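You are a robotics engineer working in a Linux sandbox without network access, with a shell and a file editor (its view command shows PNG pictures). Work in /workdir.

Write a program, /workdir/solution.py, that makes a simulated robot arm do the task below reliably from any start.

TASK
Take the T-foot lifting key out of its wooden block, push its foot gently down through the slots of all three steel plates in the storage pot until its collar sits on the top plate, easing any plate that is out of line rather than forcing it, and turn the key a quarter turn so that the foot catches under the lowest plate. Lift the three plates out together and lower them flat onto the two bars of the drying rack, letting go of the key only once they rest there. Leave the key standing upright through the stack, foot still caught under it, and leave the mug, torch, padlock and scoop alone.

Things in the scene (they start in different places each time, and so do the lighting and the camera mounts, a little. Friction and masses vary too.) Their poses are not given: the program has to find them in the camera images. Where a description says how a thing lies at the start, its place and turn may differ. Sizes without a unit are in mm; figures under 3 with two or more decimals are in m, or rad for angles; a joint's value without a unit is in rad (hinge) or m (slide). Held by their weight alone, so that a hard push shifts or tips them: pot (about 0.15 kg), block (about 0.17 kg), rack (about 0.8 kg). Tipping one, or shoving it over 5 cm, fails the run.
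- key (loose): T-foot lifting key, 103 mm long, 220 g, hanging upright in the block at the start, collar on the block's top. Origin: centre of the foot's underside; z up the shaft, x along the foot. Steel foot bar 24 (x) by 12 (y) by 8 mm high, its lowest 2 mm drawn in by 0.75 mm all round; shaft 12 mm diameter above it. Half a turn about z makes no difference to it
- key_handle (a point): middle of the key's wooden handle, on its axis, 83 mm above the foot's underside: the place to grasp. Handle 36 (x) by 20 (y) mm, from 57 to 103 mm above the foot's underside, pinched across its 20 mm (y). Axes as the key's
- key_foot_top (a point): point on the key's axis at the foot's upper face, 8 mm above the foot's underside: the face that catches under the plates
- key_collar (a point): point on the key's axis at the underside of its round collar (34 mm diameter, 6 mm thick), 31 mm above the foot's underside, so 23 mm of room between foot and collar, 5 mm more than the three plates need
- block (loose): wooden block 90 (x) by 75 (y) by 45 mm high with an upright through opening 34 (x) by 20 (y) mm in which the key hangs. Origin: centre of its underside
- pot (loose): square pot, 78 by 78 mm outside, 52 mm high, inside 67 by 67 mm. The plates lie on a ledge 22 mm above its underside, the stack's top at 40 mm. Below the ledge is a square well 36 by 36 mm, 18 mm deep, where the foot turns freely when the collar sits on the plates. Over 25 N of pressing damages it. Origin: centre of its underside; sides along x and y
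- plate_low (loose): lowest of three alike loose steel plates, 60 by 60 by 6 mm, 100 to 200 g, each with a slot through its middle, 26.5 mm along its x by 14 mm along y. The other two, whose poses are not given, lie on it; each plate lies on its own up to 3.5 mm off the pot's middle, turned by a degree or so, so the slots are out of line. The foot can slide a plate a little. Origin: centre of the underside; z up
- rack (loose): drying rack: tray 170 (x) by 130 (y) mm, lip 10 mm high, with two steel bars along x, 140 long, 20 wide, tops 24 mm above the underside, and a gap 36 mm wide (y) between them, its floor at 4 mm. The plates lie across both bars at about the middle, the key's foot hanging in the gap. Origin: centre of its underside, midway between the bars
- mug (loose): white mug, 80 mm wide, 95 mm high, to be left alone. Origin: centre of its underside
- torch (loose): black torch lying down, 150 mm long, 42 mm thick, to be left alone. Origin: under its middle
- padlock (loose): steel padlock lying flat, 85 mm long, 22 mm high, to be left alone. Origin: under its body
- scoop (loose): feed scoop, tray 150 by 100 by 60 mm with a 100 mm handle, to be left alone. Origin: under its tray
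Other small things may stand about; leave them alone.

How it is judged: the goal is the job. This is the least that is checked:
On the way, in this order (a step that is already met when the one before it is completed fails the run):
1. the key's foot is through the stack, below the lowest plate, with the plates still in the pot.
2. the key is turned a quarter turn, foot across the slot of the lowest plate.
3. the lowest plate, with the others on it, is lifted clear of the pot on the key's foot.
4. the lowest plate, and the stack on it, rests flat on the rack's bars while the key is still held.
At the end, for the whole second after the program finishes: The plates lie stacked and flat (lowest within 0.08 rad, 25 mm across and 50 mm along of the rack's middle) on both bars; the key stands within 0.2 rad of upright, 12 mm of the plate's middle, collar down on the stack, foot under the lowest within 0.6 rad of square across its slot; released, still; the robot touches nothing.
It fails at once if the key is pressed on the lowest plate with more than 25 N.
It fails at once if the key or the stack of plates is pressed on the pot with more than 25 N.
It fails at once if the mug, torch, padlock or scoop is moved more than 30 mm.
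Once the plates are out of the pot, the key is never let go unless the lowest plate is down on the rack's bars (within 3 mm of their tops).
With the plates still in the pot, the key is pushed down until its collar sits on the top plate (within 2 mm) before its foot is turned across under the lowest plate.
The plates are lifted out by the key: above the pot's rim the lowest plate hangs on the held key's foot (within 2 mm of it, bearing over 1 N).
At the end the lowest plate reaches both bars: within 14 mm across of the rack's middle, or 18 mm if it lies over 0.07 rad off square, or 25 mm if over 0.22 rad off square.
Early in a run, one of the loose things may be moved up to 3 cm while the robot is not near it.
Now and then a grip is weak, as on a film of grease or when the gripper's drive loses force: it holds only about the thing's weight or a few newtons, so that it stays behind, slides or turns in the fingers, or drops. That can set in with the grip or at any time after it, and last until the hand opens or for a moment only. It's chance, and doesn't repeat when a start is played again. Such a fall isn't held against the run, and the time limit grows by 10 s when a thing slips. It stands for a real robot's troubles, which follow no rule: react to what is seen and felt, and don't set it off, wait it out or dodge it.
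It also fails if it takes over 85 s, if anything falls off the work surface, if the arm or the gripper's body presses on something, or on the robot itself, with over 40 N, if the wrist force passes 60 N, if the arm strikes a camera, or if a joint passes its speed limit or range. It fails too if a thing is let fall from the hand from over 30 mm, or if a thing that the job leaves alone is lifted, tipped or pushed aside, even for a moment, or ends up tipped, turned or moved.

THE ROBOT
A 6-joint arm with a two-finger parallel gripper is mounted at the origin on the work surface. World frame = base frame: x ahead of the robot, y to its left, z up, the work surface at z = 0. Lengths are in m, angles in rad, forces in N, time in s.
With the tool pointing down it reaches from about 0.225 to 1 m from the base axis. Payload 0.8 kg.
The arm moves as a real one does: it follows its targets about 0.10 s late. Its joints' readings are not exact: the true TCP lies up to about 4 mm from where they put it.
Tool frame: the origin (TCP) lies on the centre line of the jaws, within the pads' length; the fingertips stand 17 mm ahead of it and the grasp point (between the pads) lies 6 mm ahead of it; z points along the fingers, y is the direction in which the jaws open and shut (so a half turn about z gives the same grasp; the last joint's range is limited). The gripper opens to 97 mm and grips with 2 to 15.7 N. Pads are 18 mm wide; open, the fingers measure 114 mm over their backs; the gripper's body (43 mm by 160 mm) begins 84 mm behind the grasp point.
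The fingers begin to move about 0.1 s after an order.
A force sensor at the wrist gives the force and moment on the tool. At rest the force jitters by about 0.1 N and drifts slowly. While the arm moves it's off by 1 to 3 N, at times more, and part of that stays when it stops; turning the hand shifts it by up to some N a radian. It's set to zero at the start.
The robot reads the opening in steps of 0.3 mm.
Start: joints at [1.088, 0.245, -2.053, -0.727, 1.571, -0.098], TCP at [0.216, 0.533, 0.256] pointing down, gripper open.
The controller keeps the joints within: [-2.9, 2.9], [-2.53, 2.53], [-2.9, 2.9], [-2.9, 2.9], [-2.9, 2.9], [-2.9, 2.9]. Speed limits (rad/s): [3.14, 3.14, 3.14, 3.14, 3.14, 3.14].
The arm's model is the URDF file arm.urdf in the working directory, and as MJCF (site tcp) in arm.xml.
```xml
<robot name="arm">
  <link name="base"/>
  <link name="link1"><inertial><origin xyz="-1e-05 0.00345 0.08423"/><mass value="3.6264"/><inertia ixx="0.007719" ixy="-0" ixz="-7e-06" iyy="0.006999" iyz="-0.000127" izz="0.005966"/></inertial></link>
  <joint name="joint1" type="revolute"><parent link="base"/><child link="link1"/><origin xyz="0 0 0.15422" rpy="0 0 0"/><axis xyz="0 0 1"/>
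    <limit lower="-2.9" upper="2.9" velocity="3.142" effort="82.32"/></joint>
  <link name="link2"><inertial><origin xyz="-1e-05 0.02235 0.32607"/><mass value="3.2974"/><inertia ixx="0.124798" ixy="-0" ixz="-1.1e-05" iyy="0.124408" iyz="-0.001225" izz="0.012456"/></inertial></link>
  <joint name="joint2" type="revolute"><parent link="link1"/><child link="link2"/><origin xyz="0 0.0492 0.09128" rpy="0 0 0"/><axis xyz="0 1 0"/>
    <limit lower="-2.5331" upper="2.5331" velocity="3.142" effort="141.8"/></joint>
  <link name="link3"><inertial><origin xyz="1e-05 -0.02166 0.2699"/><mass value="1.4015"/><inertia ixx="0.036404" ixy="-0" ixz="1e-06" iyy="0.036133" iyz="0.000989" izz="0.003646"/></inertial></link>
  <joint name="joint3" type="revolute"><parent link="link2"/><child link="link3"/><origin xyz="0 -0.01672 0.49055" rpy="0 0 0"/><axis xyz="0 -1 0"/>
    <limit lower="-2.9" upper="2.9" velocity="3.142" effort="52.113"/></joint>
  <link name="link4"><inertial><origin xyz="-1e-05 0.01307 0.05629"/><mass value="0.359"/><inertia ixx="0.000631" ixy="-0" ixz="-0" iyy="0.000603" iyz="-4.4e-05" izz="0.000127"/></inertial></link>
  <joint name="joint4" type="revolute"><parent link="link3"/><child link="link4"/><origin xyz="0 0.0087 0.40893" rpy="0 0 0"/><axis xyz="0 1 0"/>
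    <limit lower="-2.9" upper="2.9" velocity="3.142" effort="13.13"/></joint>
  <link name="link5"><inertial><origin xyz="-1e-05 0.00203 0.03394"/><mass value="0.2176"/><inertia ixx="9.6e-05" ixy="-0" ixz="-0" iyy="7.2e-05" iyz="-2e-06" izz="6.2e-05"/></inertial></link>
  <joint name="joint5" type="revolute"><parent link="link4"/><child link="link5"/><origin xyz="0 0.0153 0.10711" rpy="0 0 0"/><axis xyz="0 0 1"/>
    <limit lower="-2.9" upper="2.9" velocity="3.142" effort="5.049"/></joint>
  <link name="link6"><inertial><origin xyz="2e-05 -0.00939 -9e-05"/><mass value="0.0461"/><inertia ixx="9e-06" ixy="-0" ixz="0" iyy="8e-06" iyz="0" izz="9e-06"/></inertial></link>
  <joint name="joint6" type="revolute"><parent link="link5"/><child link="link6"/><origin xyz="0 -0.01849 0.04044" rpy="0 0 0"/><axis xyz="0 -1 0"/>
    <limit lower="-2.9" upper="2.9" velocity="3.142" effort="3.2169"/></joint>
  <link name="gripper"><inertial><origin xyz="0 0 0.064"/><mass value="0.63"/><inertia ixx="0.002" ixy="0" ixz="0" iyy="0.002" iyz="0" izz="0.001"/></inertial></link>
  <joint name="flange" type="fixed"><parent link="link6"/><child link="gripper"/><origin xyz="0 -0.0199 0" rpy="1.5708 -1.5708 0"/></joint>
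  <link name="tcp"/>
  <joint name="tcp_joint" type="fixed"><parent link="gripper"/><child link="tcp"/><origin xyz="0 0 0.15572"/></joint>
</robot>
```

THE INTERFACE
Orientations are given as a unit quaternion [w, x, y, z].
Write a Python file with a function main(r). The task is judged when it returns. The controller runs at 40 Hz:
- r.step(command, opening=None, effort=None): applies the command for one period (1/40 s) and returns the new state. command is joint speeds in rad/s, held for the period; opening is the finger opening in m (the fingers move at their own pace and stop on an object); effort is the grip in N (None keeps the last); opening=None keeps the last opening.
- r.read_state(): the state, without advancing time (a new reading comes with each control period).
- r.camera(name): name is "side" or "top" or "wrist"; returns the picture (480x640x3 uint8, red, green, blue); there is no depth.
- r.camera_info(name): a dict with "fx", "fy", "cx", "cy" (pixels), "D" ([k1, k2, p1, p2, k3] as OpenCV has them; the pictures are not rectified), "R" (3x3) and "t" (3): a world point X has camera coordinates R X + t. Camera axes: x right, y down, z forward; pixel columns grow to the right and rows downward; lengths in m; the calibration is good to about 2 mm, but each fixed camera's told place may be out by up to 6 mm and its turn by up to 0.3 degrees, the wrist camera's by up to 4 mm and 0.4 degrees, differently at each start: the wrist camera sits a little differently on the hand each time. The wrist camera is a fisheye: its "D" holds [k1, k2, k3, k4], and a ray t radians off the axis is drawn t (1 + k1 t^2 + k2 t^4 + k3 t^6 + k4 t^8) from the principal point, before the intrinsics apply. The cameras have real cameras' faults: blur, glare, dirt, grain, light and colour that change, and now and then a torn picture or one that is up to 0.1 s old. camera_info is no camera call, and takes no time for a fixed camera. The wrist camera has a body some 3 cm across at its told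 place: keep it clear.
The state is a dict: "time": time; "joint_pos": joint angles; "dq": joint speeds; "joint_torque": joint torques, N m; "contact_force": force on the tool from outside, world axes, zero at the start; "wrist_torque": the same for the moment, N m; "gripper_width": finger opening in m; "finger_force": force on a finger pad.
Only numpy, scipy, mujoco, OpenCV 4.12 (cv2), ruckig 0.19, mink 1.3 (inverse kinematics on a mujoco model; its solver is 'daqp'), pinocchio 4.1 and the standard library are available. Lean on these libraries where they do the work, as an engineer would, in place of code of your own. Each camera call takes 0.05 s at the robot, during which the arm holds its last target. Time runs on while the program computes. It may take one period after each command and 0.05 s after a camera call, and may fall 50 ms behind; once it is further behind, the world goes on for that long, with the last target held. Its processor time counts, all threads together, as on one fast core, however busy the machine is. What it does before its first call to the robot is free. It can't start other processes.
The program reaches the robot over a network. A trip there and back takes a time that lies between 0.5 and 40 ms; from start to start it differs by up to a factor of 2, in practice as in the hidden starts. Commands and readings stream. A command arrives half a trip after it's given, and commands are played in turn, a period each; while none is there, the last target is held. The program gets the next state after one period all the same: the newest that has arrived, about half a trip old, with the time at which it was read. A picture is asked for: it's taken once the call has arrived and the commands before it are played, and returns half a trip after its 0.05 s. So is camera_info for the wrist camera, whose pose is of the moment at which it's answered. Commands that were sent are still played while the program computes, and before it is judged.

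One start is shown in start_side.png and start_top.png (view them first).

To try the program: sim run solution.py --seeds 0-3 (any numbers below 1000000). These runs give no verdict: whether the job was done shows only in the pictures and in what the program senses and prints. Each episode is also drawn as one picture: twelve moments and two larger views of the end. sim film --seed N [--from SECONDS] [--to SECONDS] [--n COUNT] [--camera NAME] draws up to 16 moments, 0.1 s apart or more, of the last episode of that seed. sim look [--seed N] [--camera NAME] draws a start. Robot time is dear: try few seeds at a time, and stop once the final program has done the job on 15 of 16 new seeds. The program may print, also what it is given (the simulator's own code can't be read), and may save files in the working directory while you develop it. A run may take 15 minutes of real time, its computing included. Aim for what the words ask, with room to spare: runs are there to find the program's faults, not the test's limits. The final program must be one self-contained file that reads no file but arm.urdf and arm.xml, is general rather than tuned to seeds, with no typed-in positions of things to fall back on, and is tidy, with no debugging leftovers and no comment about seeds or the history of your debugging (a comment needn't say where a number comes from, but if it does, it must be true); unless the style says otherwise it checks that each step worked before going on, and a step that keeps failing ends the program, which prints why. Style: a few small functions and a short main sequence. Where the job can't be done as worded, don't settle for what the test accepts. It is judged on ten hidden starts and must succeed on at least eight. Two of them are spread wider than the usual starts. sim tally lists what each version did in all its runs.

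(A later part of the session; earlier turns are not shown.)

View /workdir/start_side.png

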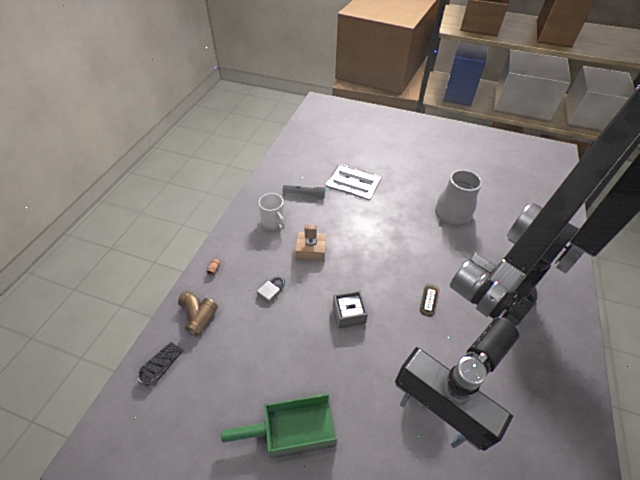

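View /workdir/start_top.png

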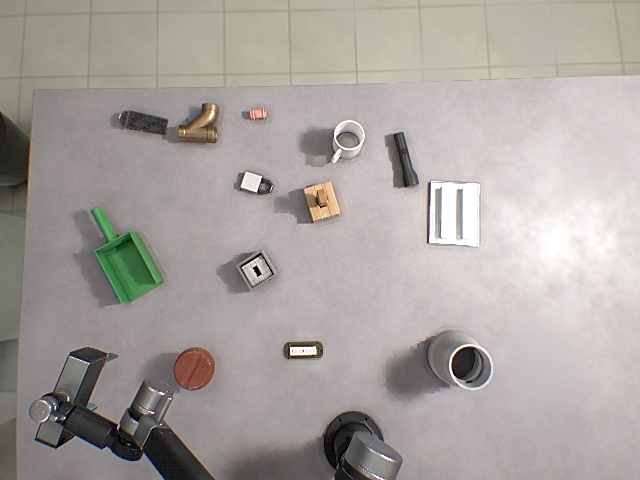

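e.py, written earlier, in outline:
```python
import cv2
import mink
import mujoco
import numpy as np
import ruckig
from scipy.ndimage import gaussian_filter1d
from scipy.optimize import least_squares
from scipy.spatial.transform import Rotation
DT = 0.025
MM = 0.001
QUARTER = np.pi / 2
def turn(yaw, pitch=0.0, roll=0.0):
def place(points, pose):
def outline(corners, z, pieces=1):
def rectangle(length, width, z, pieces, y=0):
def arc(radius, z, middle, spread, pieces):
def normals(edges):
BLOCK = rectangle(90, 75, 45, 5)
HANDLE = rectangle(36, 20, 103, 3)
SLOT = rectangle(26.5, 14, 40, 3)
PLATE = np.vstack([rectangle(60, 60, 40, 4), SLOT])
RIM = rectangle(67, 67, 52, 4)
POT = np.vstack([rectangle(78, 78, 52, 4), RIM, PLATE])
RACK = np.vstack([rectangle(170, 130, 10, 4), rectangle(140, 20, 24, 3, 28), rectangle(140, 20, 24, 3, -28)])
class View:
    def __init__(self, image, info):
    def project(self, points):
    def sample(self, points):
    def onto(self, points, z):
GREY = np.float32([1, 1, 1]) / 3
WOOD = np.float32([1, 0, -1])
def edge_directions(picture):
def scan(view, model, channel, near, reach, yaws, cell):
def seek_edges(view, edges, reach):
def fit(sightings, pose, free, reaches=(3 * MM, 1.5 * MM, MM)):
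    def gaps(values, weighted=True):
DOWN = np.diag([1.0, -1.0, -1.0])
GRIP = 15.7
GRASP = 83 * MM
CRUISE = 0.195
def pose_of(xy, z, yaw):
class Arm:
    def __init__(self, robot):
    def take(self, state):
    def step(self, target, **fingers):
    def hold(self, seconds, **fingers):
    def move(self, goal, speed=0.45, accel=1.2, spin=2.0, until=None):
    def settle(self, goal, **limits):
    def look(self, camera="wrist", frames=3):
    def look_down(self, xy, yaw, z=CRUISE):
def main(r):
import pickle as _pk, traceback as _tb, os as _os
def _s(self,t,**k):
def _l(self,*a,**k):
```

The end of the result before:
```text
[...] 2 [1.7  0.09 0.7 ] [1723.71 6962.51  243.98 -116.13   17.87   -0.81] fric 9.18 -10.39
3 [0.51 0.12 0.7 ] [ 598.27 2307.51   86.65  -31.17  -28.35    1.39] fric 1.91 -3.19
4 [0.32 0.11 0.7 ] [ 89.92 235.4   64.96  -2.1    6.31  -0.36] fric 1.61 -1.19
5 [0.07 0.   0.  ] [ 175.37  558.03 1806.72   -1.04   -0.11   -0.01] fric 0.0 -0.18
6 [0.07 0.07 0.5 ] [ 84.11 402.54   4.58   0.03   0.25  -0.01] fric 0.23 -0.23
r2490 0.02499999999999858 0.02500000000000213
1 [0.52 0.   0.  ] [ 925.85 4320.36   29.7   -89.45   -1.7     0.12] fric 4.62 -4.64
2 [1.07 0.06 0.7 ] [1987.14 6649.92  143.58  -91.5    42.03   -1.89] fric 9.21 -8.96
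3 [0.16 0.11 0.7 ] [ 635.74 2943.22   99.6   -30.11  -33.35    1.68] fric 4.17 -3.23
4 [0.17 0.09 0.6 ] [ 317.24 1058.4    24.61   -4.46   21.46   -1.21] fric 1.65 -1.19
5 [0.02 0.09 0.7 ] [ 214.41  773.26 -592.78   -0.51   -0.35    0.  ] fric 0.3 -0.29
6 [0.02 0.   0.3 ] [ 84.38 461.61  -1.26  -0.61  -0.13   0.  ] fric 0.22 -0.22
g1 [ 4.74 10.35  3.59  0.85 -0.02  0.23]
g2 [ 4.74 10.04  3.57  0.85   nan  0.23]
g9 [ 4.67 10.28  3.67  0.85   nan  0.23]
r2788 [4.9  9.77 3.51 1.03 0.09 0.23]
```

```bash
cd /workdir; cat > e_main.py <<'E'

def main(r):
    A=Arm(r); A.look('top'); P=pose_of((.52,.1),.15,0); A.move(pose_of((.52,.1),.2,0)); A.move(P+[0,0,0,0,0,.05]); A.move(P); A.hold(1)
    out=[]
    # pulses against the last direction of motion
    for k in range(20): s=r.step(np.ones(6)*.03)
    for k in range(40): s=r.step(np.zeros(6))
    for k in range(40): out.append(r.step(np.ones(6)*(-.04 if k==5 else .04 if k==25 else 0)))
    for k in range(20): s=r.step(-np.ones(6)*.03)
    for s in out: print(round(s['time'],3),s['joint_torque']-out[0]['joint_torque'],(s['joint_pos']-out[0]['joint_pos'])*1e3)
    real=r.step
    class W:
        g=0; d=np.zeros(6); lead=np.zeros(6); camera=r.camera
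        def step(s,v,**k):
            d=np.clip(s.d+v*DT/.00015,-1,1); lead=s.lead*np.exp(-DT*4)+(d-s.d)*s.g*np.array([4.7/1100,9.7/2000,3.5/650,.85/300,.3/200,.23/85]); u=v+(lead-s.lead)/DT; s.d=d; s.lead=lead
            return real(u,**k)
    A.robot=W()
    for g in(0,.5,.75,1):
        A.robot.g=g; E=[];T=[]
        for k in range(160):
            t=k*DT; a=min(1,t,4-t); A.step(P+a*np.r_[.002*np.cos(6*t),.002*np.sin(6*t),.001*np.sin(2.5*t),0,0,0]); E.append(A.pose); T.append(A.target)
        E=np.array(E);T=np.array(T)
        print(g,[np.std(E[n:]-T[:-n],0)[:5]*1e3 for n in(3,4,5,6)])
E
cat vis.py armc.py e_main.py devtail.py > e.py; sim run e.py --seeds 4
```

```text
seed 4: ran (24.17 s)
  peaks (forces smoothed over 0.04 s; joint_speed as a share of its limit): {'wrist_N': 1.05, 'joint_speed': 0.36}
  printed:
    5.4 [0. 0. 0. 0. 0. 0.] [0. 0. 0. 0. 0. 0.]
    5.425 [-0.02 -0.05  0.03  0.01  0.   -0.03] [-0.02 -0.02  0.02 -0.02 -0.03  0.02]
    5.45 [-0.01 -0.1   0.03  0.01  0.02 -0.01] [ 0.    0.01  0.01 -0.02 -0.   -0.02]
    5.475 [-0.03 -0.15  0.04 -0.   -0.01  0.  ] [ 0.01  0.01  0.03 -0.02 -0.02 -0.02]
    5.5 [-0.05 -0.19  0.04  0.01 -0.01 -0.01] [-0.01 -0.02  0.01 -0.01 -0.03 -0.03]
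    5.525 [-0.23 -0.48 -0.02 -0.04 -0.01 -0.01] [ 0.01 -0.    0.02 -0.06 -0.   -0.01]
    5.55 [-1.12 -1.75 -0.34 -0.12 -0.04 -0.03] [-0.    0.01  0.03 -0.06  0.   -0.01]
    5.575 [-1.48 -2.38 -0.51 -0.21 -0.09 -0.06] [ 0.01 -0.01  0.   -0.02 -0.01  0.  ]
    5.6 [-1.63 -2.7  -0.66 -0.3  -0.15 -0.09] [ 0.01  0.01  0.01 -0.04 -0.   -0.01]
    5.625 [-1.7  -2.89 -0.73 -0.34 -0.18 -0.12] [ 0.   -0.01 -0.   -0.03  0.01 -0.01]
    5.65 [-1.76 -3.07 -0.76 -0.42 -0.19 -0.13] [-0.01 -0.01  0.   -0.01 -0.01 -0.02]
    5.675 [-1.82 -3.27 -0.82 -0.49 -0.23 -0.17] [-0.   -0.01  0.02 -0.02 -0.   -0.01]
    5.7 [-1.9  -3.47 -0.9  -0.52 -0.26 -0.18] [-0.    0.    0.01 -0.02 -0.03 -0.01]
    5.725 [-2.03 -3.69 -0.94 -0.57 -0.29 -0.18] [ 0.04  0.    0.01 -0.02 -0.02  0.01]
    5.75 [-2.13 -3.87 -1.01 -0.61 -0.31 -0.22] [ 0.01 -0.01  0.01 -0.04 -0.   -0.02]
    5.775 [-2.25 -4.15 -1.07 -0.66 -0.33 -0.22] [ 0.03 -0.03  0.01 -0.03  0.01 -0.01]
    5.8 [-2.37 -4.38 -1.15 -0.68 -0.36 -0.23] [ 0.   -0.    0.04 -0.04  0.01 -0.02]
    5.825 [-2.51 -4.62 -1.22 -0.74 -0.36 -0.24] [-0.    0.    0.05 -0.03 -0.02 -0.02]
    5.85 [-2.63 -4.89 -1.29 -0.79 -0.41 -0.27] [ 0.01  0.01  0.   -0.04 -0.03 -0.01]
    5.875 [-2.76 -5.12 -1.36 -0.83 -0.42 -0.29] [ 0.01  0.01  0.01 -0.03  0.01 -0.01]
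    5.9 [-2.89 -5.37 -1.4  -0.86 -0.42 -0.29] [-0.    0.02  0.03 -0.03 -0.01 -0.02]
    5.925 [-3.04 -5.63 -1.46 -0.91 -0.45 -0.29] [-0.01  0.01  0.03 -0.04  0.02 -0.02]
    5.95 [-3.17 -5.89 -1.54 -0.94 -0.46 -0.32] [-0.01  0.    0.03 -0.05 -0.04  0.01]
    5.975 [-3.29 -6.12 -1.6  -0.95 -0.48 -0.34] [ 0.    0.    0.02 -0.02  0.   -0.01]
    6.0 [-3.44 -6.39 -1.65 -1.03 -0.52 -0.35] [ 0.02 -0.01  0.04 -0.02 -0.   -0.03]
    6.025 [-3.41 -6.42 -1.69 -1.04 -0.52 -0.33] [ 0.   -0.    0.03 -0.03 -0.02 -0.02]
    6.05 [-2.7  -5.45 -1.39 -1.   -0.5  -0.34] [ 0.01 -0.01  0.03 -0.04 -0.02 -0.02]
    6.075 [-2.47 -5.1  -1.23 -0.93 -0.48 -0.32] [ 0.02 -0.    0.01 -0.01 -0.02  0.01]
    6.1 [-2.5  -5.09 -1.21 -0.88 -0.45 -0.31] [ 0.   -0.01  0.04 -0.05 -0.02  0.01]
    6.125 [-2.58 -5.19 -1.18 -0.85 -0.43 -0.29] [ 0.   -0.01  0.01 -0.03 -0.01  0.01]
    6.15 [-2.67 -5.29 -1.17 -0.82 -0.43 -0.27] [ 0.   -0.    0.03 -0.06 -0.03 -0.  ]
    6.175 [-2.75 -5.41 -1.18 -0.83 -0.41 -0.28] [ 0.01  0.    0.03 -0.01 -0.01 -0.02]
    6.2 [-2.83 -5.52 -1.16 -0.81 -0.41 -0.28] [ 0.    0.    0.   -0.04 -0.   -0.01]
    6.225 [-2.87 -5.61 -1.16 -0.81 -0.4  -0.28] [-0.02  0.01  0.    0.01 -0.   -0.01]
    6.25 [-2.9  -5.69 -1.16 -0.83 -0.42 -0.27] [ 0.01  0.03 -0.02 -0.04 -0.02 -0.02]
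    6.275 [-2.96 -5.74 -1.17 -0.81 -0.42 -0.27] [-0.01  0.    0.02 -0.02 -0.01 -0.02]
    6.3 [-2.96 -5.81 -1.17 -0.82 -0.4  -0.29] [ 0.01  0.    0.01 -0.04  0.01 -0.01]
    6.325 [-3.   -5.87 -1.17 -0.81 -0.41 -0.27] [ 0.    0.02  0.   -0.02 -0.02 -0.02]
    6.35 [-3.03 -5.92 -1.16 -0.8  -0.38 -0.26] [-0.01  0.01  0.02 -0.04  0.    0.01]
    6.375 [-3.06 -6.   -1.15 -0.82 -0.39 -0.27] [ 0.04 -0.   -0.   -0.01 -0.03  0.01]
    0 [array([1.49, 1.28, 1.08, 1.91, 2.09]), array([1.46, 1.24, 1.05, 1.92, 2.1 ]), array([1.43, 1.21, 1.02, 1.92, 2.1 ]), array([1.4 , 1.18, 1.  , 1.93, 2.11])]
    0.5 [array([1.28, 1.07, 1.03, 2.13, 2.06]), array([1.17, 1.04, 1.  , 2.14, 2.07]), array([1.05, 1.02, 0.97, 2.14, 2.07]), array([0.94, 0.99, 0.95, 2.14, 2.07])]
    0.75 [array([0.88, 0.78, 0.91, 1.53, 1.92]), array([0.74, 0.66, 0.88, 1.53, 1.92]), array([0.63, 0.56, 0.86, 1.54, 1.93]), array([0.56, 0.47, 0.84, 1.54, 1.93])]
    1 [array([0.42, 0.42, 0.57, 1.2 , 1.12]), array([0.36, 0.32, 0.57, 1.2 , 1.11]), array([0.39, 0.28, 0.57, 1.2 , 1.11]), array([0.51, 0.33, 0.58, 1.21, 1.1 ])]
    log data/r8757.pk
seed 4 drawn, picture: /workdir/pics/film_8_4.png
1 run
```

```bash
cd /workdir; cat > armc.py <<'E'


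# ---------------------------------------------------------------- the arm

DOWN = np.diag([1.0, -1.0, -1.0])
CAMERA = np.array([80, -11, 0]) * MM  # level offset of the wrist camera in the hand's axes
STICTION = np.array([4.0, 4.7, 5.4, 3.4, 2.3, 2.6]) * 1e-3  # servo error that matches each joint's dry friction
WIND_UP = np.array([0.25, 0.25, 0.2, 0.16, 0.16, 0.16])  # time in which each servo's integrator takes that over


class Failure(Exception):
    """A step did not work."""


class Dropped(Failure):
    """The key has left the fingers."""


class Arm:
    """Moves the hand in poses (x, y, z, yaw, pitch, roll); with zero angles it points down."""

    def __init__(self, robot):
        self.robot = robot
        model = mujoco.MjModel.from_xml_path("arm.xml")
        self.planned, self.measured = mink.Configuration(model), mink.Configuration(model)
        self.task = mink.FrameTask("tcp", "site", 1.0, 1.0)
        self.sense, self.lead = np.zeros(6), np.zeros(6)
        self.mount = np.zeros(3)
        self.holding = False
        self.take(robot.read_state())
        self.planned.update(self.measured.q)
        self.target = self.pose.copy()

    def take(self, state):
        self.state = state
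        self.force = state["contact_force"][2]
        self.measured.update(np.array(state["joint_pos"]))
        tool = self.measured.get_transform_frame_to_world("tcp", "site").as_matrix()
        self.pose = np.r_[tool[:3, 3], Rotation.from_matrix(tool[:3, :3] @ DOWN).as_euler("ZYX")]

    def step(self, target, **fingers):
        """One period towards a pose. A joint that reverses gets a fading lead to break its friction."""
        self.target = np.array(target, float)
        rotation = mink.SO3.from_matrix(turn(*target[3:]) @ DOWN)
        self.task.set_target(mink.SE3.from_rotation_and_translation(rotation, self.target[:3]))
        speeds = mink.solve_ik(self.planned, [self.task], DT, "daqp", damping=1e-9)
        speeds /= max(1, np.abs(speeds).max() / 2.5)
        self.planned.integrate_inplace(speeds, DT)
        sense = np.clip(self.sense + speeds * DT / 1.5e-4, -1, 1)
        lead = self.lead * np.exp(-DT / WIND_UP) + (sense - self.sense) * STICTION
        self.take(self.robot.step(speeds + (lead - self.lead) / DT, **fingers))
        self.sense, self.lead = sense, lead
        if self.holding and self.state["gripper_width"] < 14 * MM:
            self.holding = False
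            raise Dropped("the key slipped out of the fingers")

    def hold(self, seconds, **fingers):
        """Stand still; returns the upward force on the hand at the end."""
        forces = []
        for _ in range(round(seconds / DT)):
            self.step(self.target, **fingers)
            forces.append(self.force)
        return np.mean(forces[-6:])

    def move(self, goal, speed=0.45, accel=1.2, spin=2.0, until=lambda: False):
        """Straight move; stops early and returns True once `until` holds."""
        ask = ruckig.InputParameter(6)
        ask.current_position, ask.target_position = self.target, goal
        ask.max_velocity = [speed] * 3 + [spin] * 3
        ask.max_acceleration = [accel] * 3 + [3 * spin] * 3
        ask.max_jerk = [8 * accel] * 3 + [20 * spin] * 3
        ask.synchronization = ruckig.Synchronization.Phase
        path = ruckig.Trajectory(6)
        ruckig.Ruckig(6).calculate(ask, path)
        for t in np.arange(DT, path.duration + DT, DT):
            self.step(path.at_time(min(t, path.duration))[0])
            if until():
                return True
        return False

    def move_z(self, z, **options):
        return self.move(np.r_[self.target[:2], z, self.target[3:]], **options)

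    def settle(self, goal, **options):
        """Move, then take out what is left of the position error."""
        self.move(goal, **options)
        self.hold(0.35)
        self.move(np.r_[2 * goal[:3] - self.pose[:3], goal[3:]])

    def look(self, camera="wrist"):
        """The median of three pictures, which removes grain and a torn frame."""
        self.hold(0.3)
        image = np.median([self.robot.camera(camera) for _ in range(3)], 0)
        view = View(image, self.robot.camera_info(camera))
        self.hold(DT)
        if camera == "wrist":
            view.centre += turn(*self.pose[3:]) @ self.mount
        return view

    def look_down(self, spot, yaw, **options):
        """A wrist picture from straight above a spot."""
        self.move(upright(spot[:3] - turn(yaw) @ CAMERA, CRUISE, yaw), **options)
        return self.look()
E
cat > job.py <<'E'


# ---------------------------------------------------------------- the job
U=np.array([1e3,1e3,1e3,57.3])
def dbg(arm,*a): print('  [%.1f]'%arm.state['time'],*a)

GRIP = 15.7
OPEN = 45 * MM
GRASP = 83 * MM  # the hand's height over the key's foot
CRUISE = 195 * MM  # the hand's height at which the foot clears the mug
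IN_BLOCK, IN_POT, ON_RACK = np.array([14, 9, 11]) * MM + GRASP  # the hand's height with the collar seated
NEARBY = np.radians(np.arange(-20, 21, 2.5))


def upright(xy, z, yaw):
    return np.array([xy[0], xy[1], z, yaw, 0.0, 0.0])


def require(condition, why):
    if not condition:
        raise Failure(why)


def attempt(step, *args, tries=3):
    """Run a step, again if it fails; the last failure is passed on."""
    for _ in range(tries - 1):
        try:
            return step(*args)
        except Dropped:
            raise
        except Failure as why:
            print(f"{step.__name__}: {why}; trying again")
    return step(*args)


def survey(arm):
    """Rough poses of the block, the pot and the rack from the top camera."""
    view, yaws = arm.look("top"), np.radians(np.arange(-90, 90, 5))
    middle, reach = np.array([0.55, 0, 0]), np.array([0.3, 0.52])
    found = [scan(view, model, channel, middle, reach, yaws, 2.5 * MM)
             for model, channel in ((BLOCK, WOOD), (POT, GREY), (RACK, GREY))]
    dbg(arm,[(p*U,round(s,2)) for p,s in found])
    require(min(score for _, score in found) > 0.3, "the top camera does not show block, pot and rack")
    return [pose for pose, _ in found]


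def locate(view, model, channel, near, name, cell=MM):
    """Exact pose of a thing that may have been moved a little from where it was seen."""
    pose, score = scan(view, model, channel, near, 48 * MM, near[3] + NEARBY, cell)
    pose, agreement = fit([(view, model)], pose, [0, 1, 3])
    print('     ',name,pose*U,round(score,2),round(agreement,2))  # dbg
    require(score > 0.35 and agreement > 0.4, f"the wrist camera does not show the {name}")
    return pose


def find_key_in_block(arm, block):
    """Two views half a turn apart: their mean is the true place, their difference the camera's offset."""
    views, seen = [], [block]
    for yaw in block[3] + QUARTER, block[3] - QUARTER:
        views.append(arm.look_down(seen[-1], yaw))
        seen.append(locate(views[-1], BLOCK, WOOD, seen[-1], "block", 1.2 * MM))
    block[:] = (seen[1] + seen[2]) / 2
    error = (block - seen[2])[:3]
    require(np.linalg.norm(error) < 9 * MM, "the block moved between two pictures")
    views[0].centre -= error
    views[1].centre += error
    arm.mount += turn(yaw).T @ error
    model = np.vstack([HANDLE, arc(17, 37, QUARTER, 0.7, 5), arc(17, 37, -QUARTER, 0.7, 5)])
    key, _ = scan(views[1], model, GREY, np.r_[block[:2], IN_BLOCK - GRASP], 6 * MM, block[3] + NEARBY, 0.5 * MM)
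    key, agreement = fit([(view, model) for view in views], key, [0, 1, 3])
    dbg(arm,'key',(key-block)*U,round(agreement,2),'mount',arm.mount*1e3)
    require(agreement > 0.5, "the key is not seen in the block")
    return upright(key, IN_BLOCK, key[3])


def key_in_hand(arm, view):
    """How far the key sits up the fingers and how it is pitched between them, from three of its edges."""
    slides, pitches = np.arange(-36, 14, 0.5) * MM, np.arange(-0.5, 0.5, 0.008)
    edges = (((-17.5, 102.5), 1, WOOD), ((17.6, 57.4), -1, WOOD), ((17, 31), -1, -GREY))
    score = 0
    for (x, z), inward, channel in edges:
        swung = Rotation.from_euler("y", pitches[:, None]).apply([x * MM, 0, z * MM - GRASP])
        points = swung + slides[:, None, None] * [0, 0, 1]
        for y in (-3, 0, 3):
            inside, outside = (view.sample(place(points + np.array([side * inward, y, 0]) * MM, arm.pose)) @ channel
                               for side in (0.6, -0.6))
            score = score + np.sqrt(np.maximum(inside - outside, 0))
    i, j = np.unravel_index(score.argmax(), score.shape)
    return np.array([slides[i], pitches[j]])


class Grip:
    """The hold on the key: where it sat at the grasp, and how it has slipped since."""

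    def __init__(self, arm):
        self.arm = arm
        self.empty, self.seat, self.slip = 0.0, np.zeros(2), np.zeros(2)

    def close(self, pose):
        self.arm.settle(pose, speed=0.2)
        self.empty = self.arm.hold(0.2)
        self.arm.hold(0.5, opening=0.0, effort=GRIP)
        self.seat, self.slip = key_in_hand(self.arm, self.arm.look()), np.zeros(2)
        dbg(self.arm,'closed',self.seat*1e3,(self.arm.pose-pose)*1e3,self.arm.state['gripper_width'],self.arm.state['finger_force'])
        self.arm.holding = abs(self.arm.state["gripper_width"] - 20 * MM) < 3 * MM
        require(self.arm.holding, "the fingers did not close on the handle")

    def open(self):
        self.arm.holding = False
        self.arm.hold(0.5, opening=OPEN)

    def slipped(self, view=None):
        self.slip = key_in_hand(self.arm, view or self.arm.look()) - self.seat
        dbg(self.arm,'slip',self.slip*1e3,'load',round(self.load(),2),round(self.arm.state['finger_force'],1))
        return abs(self.slip[0]) > 1.8 * MM or abs(self.slip[1]) > 0.03

    def load(self):
        """The weight that hangs on the hand; negative when the hand pushes down."""
        return self.empty - self.arm.force


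KEY_WEIGHT = 2.2


def take_key(arm, grip, key):
    arm.hold(DT, opening=OPEN)
    arm.move(key + [0, 0, 50 * MM, 0, 0, 0])
    grip.close(key)
    arm.move_z(CRUISE, speed=0.15, accel=0.5)
    require(not grip.slipped() and grip.load() > KEY_WEIGHT / 2, "the key slipped")


def find_slot(arm, grip, pot):
    view = arm.look_down(pot, pot[3])
    plate = locate(view, PLATE, GREY, pot, "top plate")
    if np.linalg.norm(plate[:2] - pot[:2]) > 15 * MM:
        view = arm.look_down(plate, plate[3])
        plate = locate(view, PLATE, GREY, plate, "top plate")
    pot[:],g = fit([(view, RIM)], plate, [0, 1, 3])
    dbg(arm,'pot',(pot-plate)*U,g)
    grip.slipped(view)
    return plate


def spiral(radius, pitch, stride):
    """Evenly spaced offsets along a spiral, out to a radius and back in."""
    angles = np.sqrt(4 * np.pi / pitch * np.arange(0, np.pi * radius ** 2 / pitch, stride))
    out = pitch * angles / (2 * np.pi) * np.exp(1j * angles)
    both = np.r_[out, np.conj(out[::-1]) * np.exp(2j * angles[-1])]
    return np.c_[both.real, both.imag]


def ease_through(arm, pot):
    """Press lightly; while a plate bars the way, slide the foot round the pot's middle until it drops in."""
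    free, stride = arm.hold(0.25), 7 * MM * DT
    path = pot[:2] + spiral(4.2 * MM, 1.6 * MM, stride)
    target, level, index = arm.target.copy(), np.inf, 0
    for _ in range(round(25 / DT)):
        press = arm.force - free
        if press > 1.0:
            if arm.pose[2] < IN_POT + 4 * MM:
                return
            if arm.pose[2] < level - 4 * MM:
                level, index = arm.pose[2], 0
                dbg(arm,'level',round((level-GRASP)*1e3,1),(arm.pose[:2]-pot[:2])*1e3)
            way = path[index % len(path)] - target[:2]
            distance = np.linalg.norm(way)
            target[:2] += way * stride / max(distance, stride)
            index += int(distance < 1.5 * stride)
        target[2] -= np.clip((3.0 - press) * 1.6, -10, 5) * MM * DT
        arm.step(target)
    raise Failure("the foot did not get through the plates")


def main(r):
    arm = Arm(r)
    grip = Grip(arm)
    block, pot, rack = attempt(survey, arm)
    key = attempt(find_key_in_block, arm, block)
    take_key(arm, grip, key)
    plate = attempt(find_slot, arm, grip, pot)
    yaw = (plate[3] + pot[3]) / 2
    arm.move(upright(plate, CRUISE - 10 * MM, yaw))
    arm.settle(upright(plate, 45 * MM + GRASP, yaw), speed=0.15, accel=0.6)
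    ease_through(arm, pot)
    dbg(arm,'seated',(arm.pose[:3]-np.r_[pot[:2],IN_POT])*1e3)
    grip.slipped()
    arm.move(arm.target + [0, 0, 0.7 * MM, -np.sign(yaw-rack[3]) * QUARTER, 0, 0], spin=1.2)
    grip.slipped()
    arm.move_z(IN_POT + 15 * MM, speed=0.03, accel=0.3)
    grip.slipped()
    arm.move_z(CRUISE, speed=0.1, accel=0.4)
    arm.move(upright(rack, CRUISE, rack[3]), speed=0.3, accel=0.6, spin=1.2)
    view = arm.look()
    grip.slipped(view)
    rack = locate(view, RACK, GREY, rack, "rack", 1.5 * MM)
    arm.move(upright(rack, ON_RACK + 15 * MM, rack[3]), speed=0.15, accel=0.5)
    grip.slipped()
    arm.move_z(ON_RACK - 5 * MM, speed=0.007, until=lambda: grip.load() < 1)
    dbg(arm,'down',(arm.pose[:3]-np.r_[rack[:2],ON_RACK])*1e3)
    grip.slipped()
    grip.open()
    arm.move_z(CRUISE)
    arm.look_down(rack, rack[3])
E
cat vis.py armc.py job.py devtail.py > e.py; sim run e.py --seeds 3-6
```

```text
seed 3: ran (13.52 s, 1.3 s of it while the program computed)
  peaks (forces smoothed over 0.04 s; joint_speed as a share of its limit): {'wrist_N': 2.63, 'joint_speed': 0.7}
  printed:
      [0.5] [(array([ 487.5, -175. ,    0. ,  -25. ]), 0.84), (array([492.5, -35. ,   0. ,   5. ]), 0.68), (array([400., 135.,   0.,   0.]), 0.7)]
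          block [ 487.22 -176.89    0.    -23.72] 0.92 1.0
          block [ 486.31 -173.44    0.    -23.76] 0.93 1.0
      [7.0] key [ 0.5   0.71 14.   -1.7 ] 0.98 mount [1.37 1.14 0.  ]
      [10.6] closed [-2.5  4. ] [-0.56  0.11  0.37 -0.02 -2.04 -0.19] 0.019904 15.691539645195007
      [12.2] slip [ -31. -352.] load 2.51 15.7
    Traceback (most recent call last):
      File "/workdir/e.py", line 472, in main
        try: _main(r)
             ~~~~~^^^
      File "/workdir/e.py", line 434, in main
        take_key(arm, grip, key)
        ~~~~~~~~^^^^^^^^^^^^^^^^
      File "/workdir/e.py", line 384, in take_key
        require(not grip.slipped() and grip.load() > KEY_WEIGHT / 2, "the key slipped")
        ~~~~~~~^^^^^^^^^^^^^^^^^^^^^^^^^^^^^^^^^^^^^^^^^^^^^^^^^^^^^^^^^^^^^^^^^^^^^^^^
      File "/workdir/e.py", line 275, in require
        raise Failure(why)
    program.Failure: the key slipped
    
    log data/r2788.pk
seed 4: ran (40.13 s, 1.48 s of it while the program computed)
  peaks (forces smoothed over 0.04 s; joint_speed as a share of its limit): {'wrist_N': 9.26, 'joint_speed': 0.69}
  printed:
      [0.5] [(array([527.5,  67.5,   0. , -20. ]), 0.87), (array([532.5, 235. ,   0. ,   0. ]), 0.64), (array([ 510. , -252.5,    0. ,    0. ]), 0.67)]
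          block [535.5   62.74   0.   -21.35] 0.92 0.7
          block [533.9   65.17   0.   -21.64] 0.93 0.8
      [6.5] key [ 1.51  2.05 14.    1.21] 0.77 mount [0.87 1.16 0.  ]
      [10.1] closed [-7. 12.] [-0.48 -0.13  0.52  0.04 -2.16  0.81] 0.019904 15.564969778060913
      [11.7] slip [ 0.5 16. ] load 2.46 15.6
          top plate [539.77 234.55   0.    -3.18] 0.87 1.0
      [13.1] pot [ 0.84 -0.51  0.    0.24] 0.5625
      [13.1] slip [  0. -88.] load 2.26 15.6
      [17.9] level 34.4 [-0.8   0.09]
      [19.3] level 28.6 [0.57 0.55]
      [24.1] seated [ 0.81 -1.    0.59]
      [24.6] slip [0.5 8. ] load -4.0 15.6
      [26.9] slip [-0.5  8. ] load -5.36 15.6
      [28.1] slip [-0.5 40. ] load 6.67 15.6
      [32.1] slip [0.5 0. ] load 6.49 15.6
          rack [ 536.23 -278.77    0.     -2.49] 0.48 0.72
      [33.7] slip [ 0. 16.] load 6.45 15.6
      [36.0] down [ 0.69 -0.34  0.61]
      [36.5] slip [0. 8.] load -5.47 15.6
    log data/r8757.pk
seed 5: ran (12.37 s, 1.0 s of it while the program computed)
  peaks (forces smoothed over 0.04 s; joint_speed as a share of its limit): {'wrist_N': 2.74, 'joint_speed': 0.67}
  printed:
      [0.5] [(array([650. , 232.5,   0. , -15. ]), 0.84), (array([ 542.5, -270. ,    0. ,  -20. ]), 0.73), (array([482.5, -70. ,   0. , -15. ]), 0.56)]
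          block [655.73 231.58   0.   -12.65] 0.91 0.85
          block [649.21 229.95   0.   -12.5 ] 0.91 0.75
      [5.8] key [ 0.77  0.5  14.    0.93] 0.84 mount [-1.63  2.94  0.  ]
      [9.5] closed [-4.5 12. ] [-0.05 -0.05 -0.09 -0.02 -1.2   0.62] 0.019904 15.609520375728607
      [11.1] slip [ -30.5 -328. ] load 2.16 15.6
    Traceback (most recent call last):
      File "/workdir/e.py", line 472, in main
        try: _main(r)
             ~~~~~^^^
      File "/workdir/e.py", line 434, in main
        take_key(arm, grip, key)
        ~~~~~~~~^^^^^^^^^^^^^^^^
      File "/workdir/e.py", line 384, in take_key
        require(not grip.slipped() and grip.load() > KEY_WEIGHT / 2, "the key slipped")
        ~~~~~~~^^^^^^^^^^^^^^^^^^^^^^^^^^^^^^^^^^^^^^^^^^^^^^^^^^^^^^^^^^^^^^^^^^^^^^^^
      File "/workdir/e.py", line 275, in require
        raise Failure(why)
    program.Failure: the key slipped
    
    log data/r7729.pk
seed 6: ran (40.86 s, 1.27 s of it while the program computed)
  peaks (forces smoothed over 0.04 s; joint_speed as a share of its limit): {'wrist_N': 7.11, 'joint_speed': 0.67}
  printed:
      [0.5] [(array([630. , 137.5,   0. , -30. ]), 0.85), (array([ 612.5, -357.5,    0. ,  -25. ]), 0.64), (array([580. , -62.5,   0. ,  20. ]), 0.71)]
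          block [635.38 135.57   0.   -32.42] 0.89 1.0
          block [632.43 140.34   0.   -32.3 ] 0.88 1.0
      [6.1] key [ 0.61  0.54 14.   -1.1 ] 0.93 mount [1.33 2.47 0.  ]
      [9.7] closed [-0.5 12. ] [-0.01 -0.06  0.24  0.05 -2.62  2.27] 0.019904 15.67403644323349
      [11.3] slip [ 0. 16.] load 2.53 15.7
          top plate [ 612.3  -359.18    0.    -22.34] 0.88 1.0
      [13.3] pot [ 1.07 -2.73  0.    0.11] 1.0
      [13.3] slip [ 0.5 56. ] load 2.34 15.7
      [17.9] level 34.4 [-0.78  2.49]
      [20.8] level 28.4 [-0.09  1.66]
      [25.4] seated [-0.35 -0.67  0.41]
      [25.9] slip [0. 8.] load -1.92 15.7
      [28.1] slip [0.5 0. ] load -2.66 15.7
      [29.4] slip [   1.5 -432. ] load 6.5 15.7
      [32.8] slip [0.5 0. ] load 6.26 15.7
          rack [602.32 -63.93   0.    19.11] 0.46 0.68
      [34.3] slip [0.5 0. ] load 6.27 15.7
      [36.7] down [ 1.01 -0.21  0.28]
      [37.2] slip [0. 8.] load -5.64 15.7
    log data/r9395.pk
seed 3 drawn, picture: /workdir/pics/film_12_3.png
seed 4 drawn, picture: /workdir/pics/film_12_4.png
seed 5 drawn, picture: /workdir/pics/film_12_5.png
seed 6 drawn, picture: /workdir/pics/film_12_6.png
4 run
```

```bash
cd /workdir; cat > show.py <<'E'
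import pickle,cv2,numpy as np,sys
def views(f):
    from e import View
    out=[]
    for s in pickle.load(open(f if '/' in f else f'data/r{f}.pk','rb'))['shots']:
        v=View.__new__(View); v.__dict__.update(s); v.image=np.float32(v.image); out.append(v)
    return out
def sheet(I,n,fn='m.png'):
    I=list(I)+[I[0]*0]*(-len(I)%n); cv2.imwrite(fn,np.uint8(np.clip(np.vstack([np.hstack(I[k:k+n]) for k in range(0,len(I),n)]),0,255))[...,::-1])
if __name__=='__main__':
    I=[]
    for a in sys.argv[1:]:
        f,sl=a.split('='); 
        for v in eval(f'views(f)[{sl}]'):
            im=np.uint8(v.image[:440,150:490]).copy(); cv2.putText(im,f'{f} {v.time:.1f}',(5,15),0,.5,(255,255,0)); I.append(im)
    sheet(I,6)
E
python3 show.py 8757=1: 9395=4: 7729=4:
```

View /workdir/m.png

View /workdir/pics/film_12_4.png

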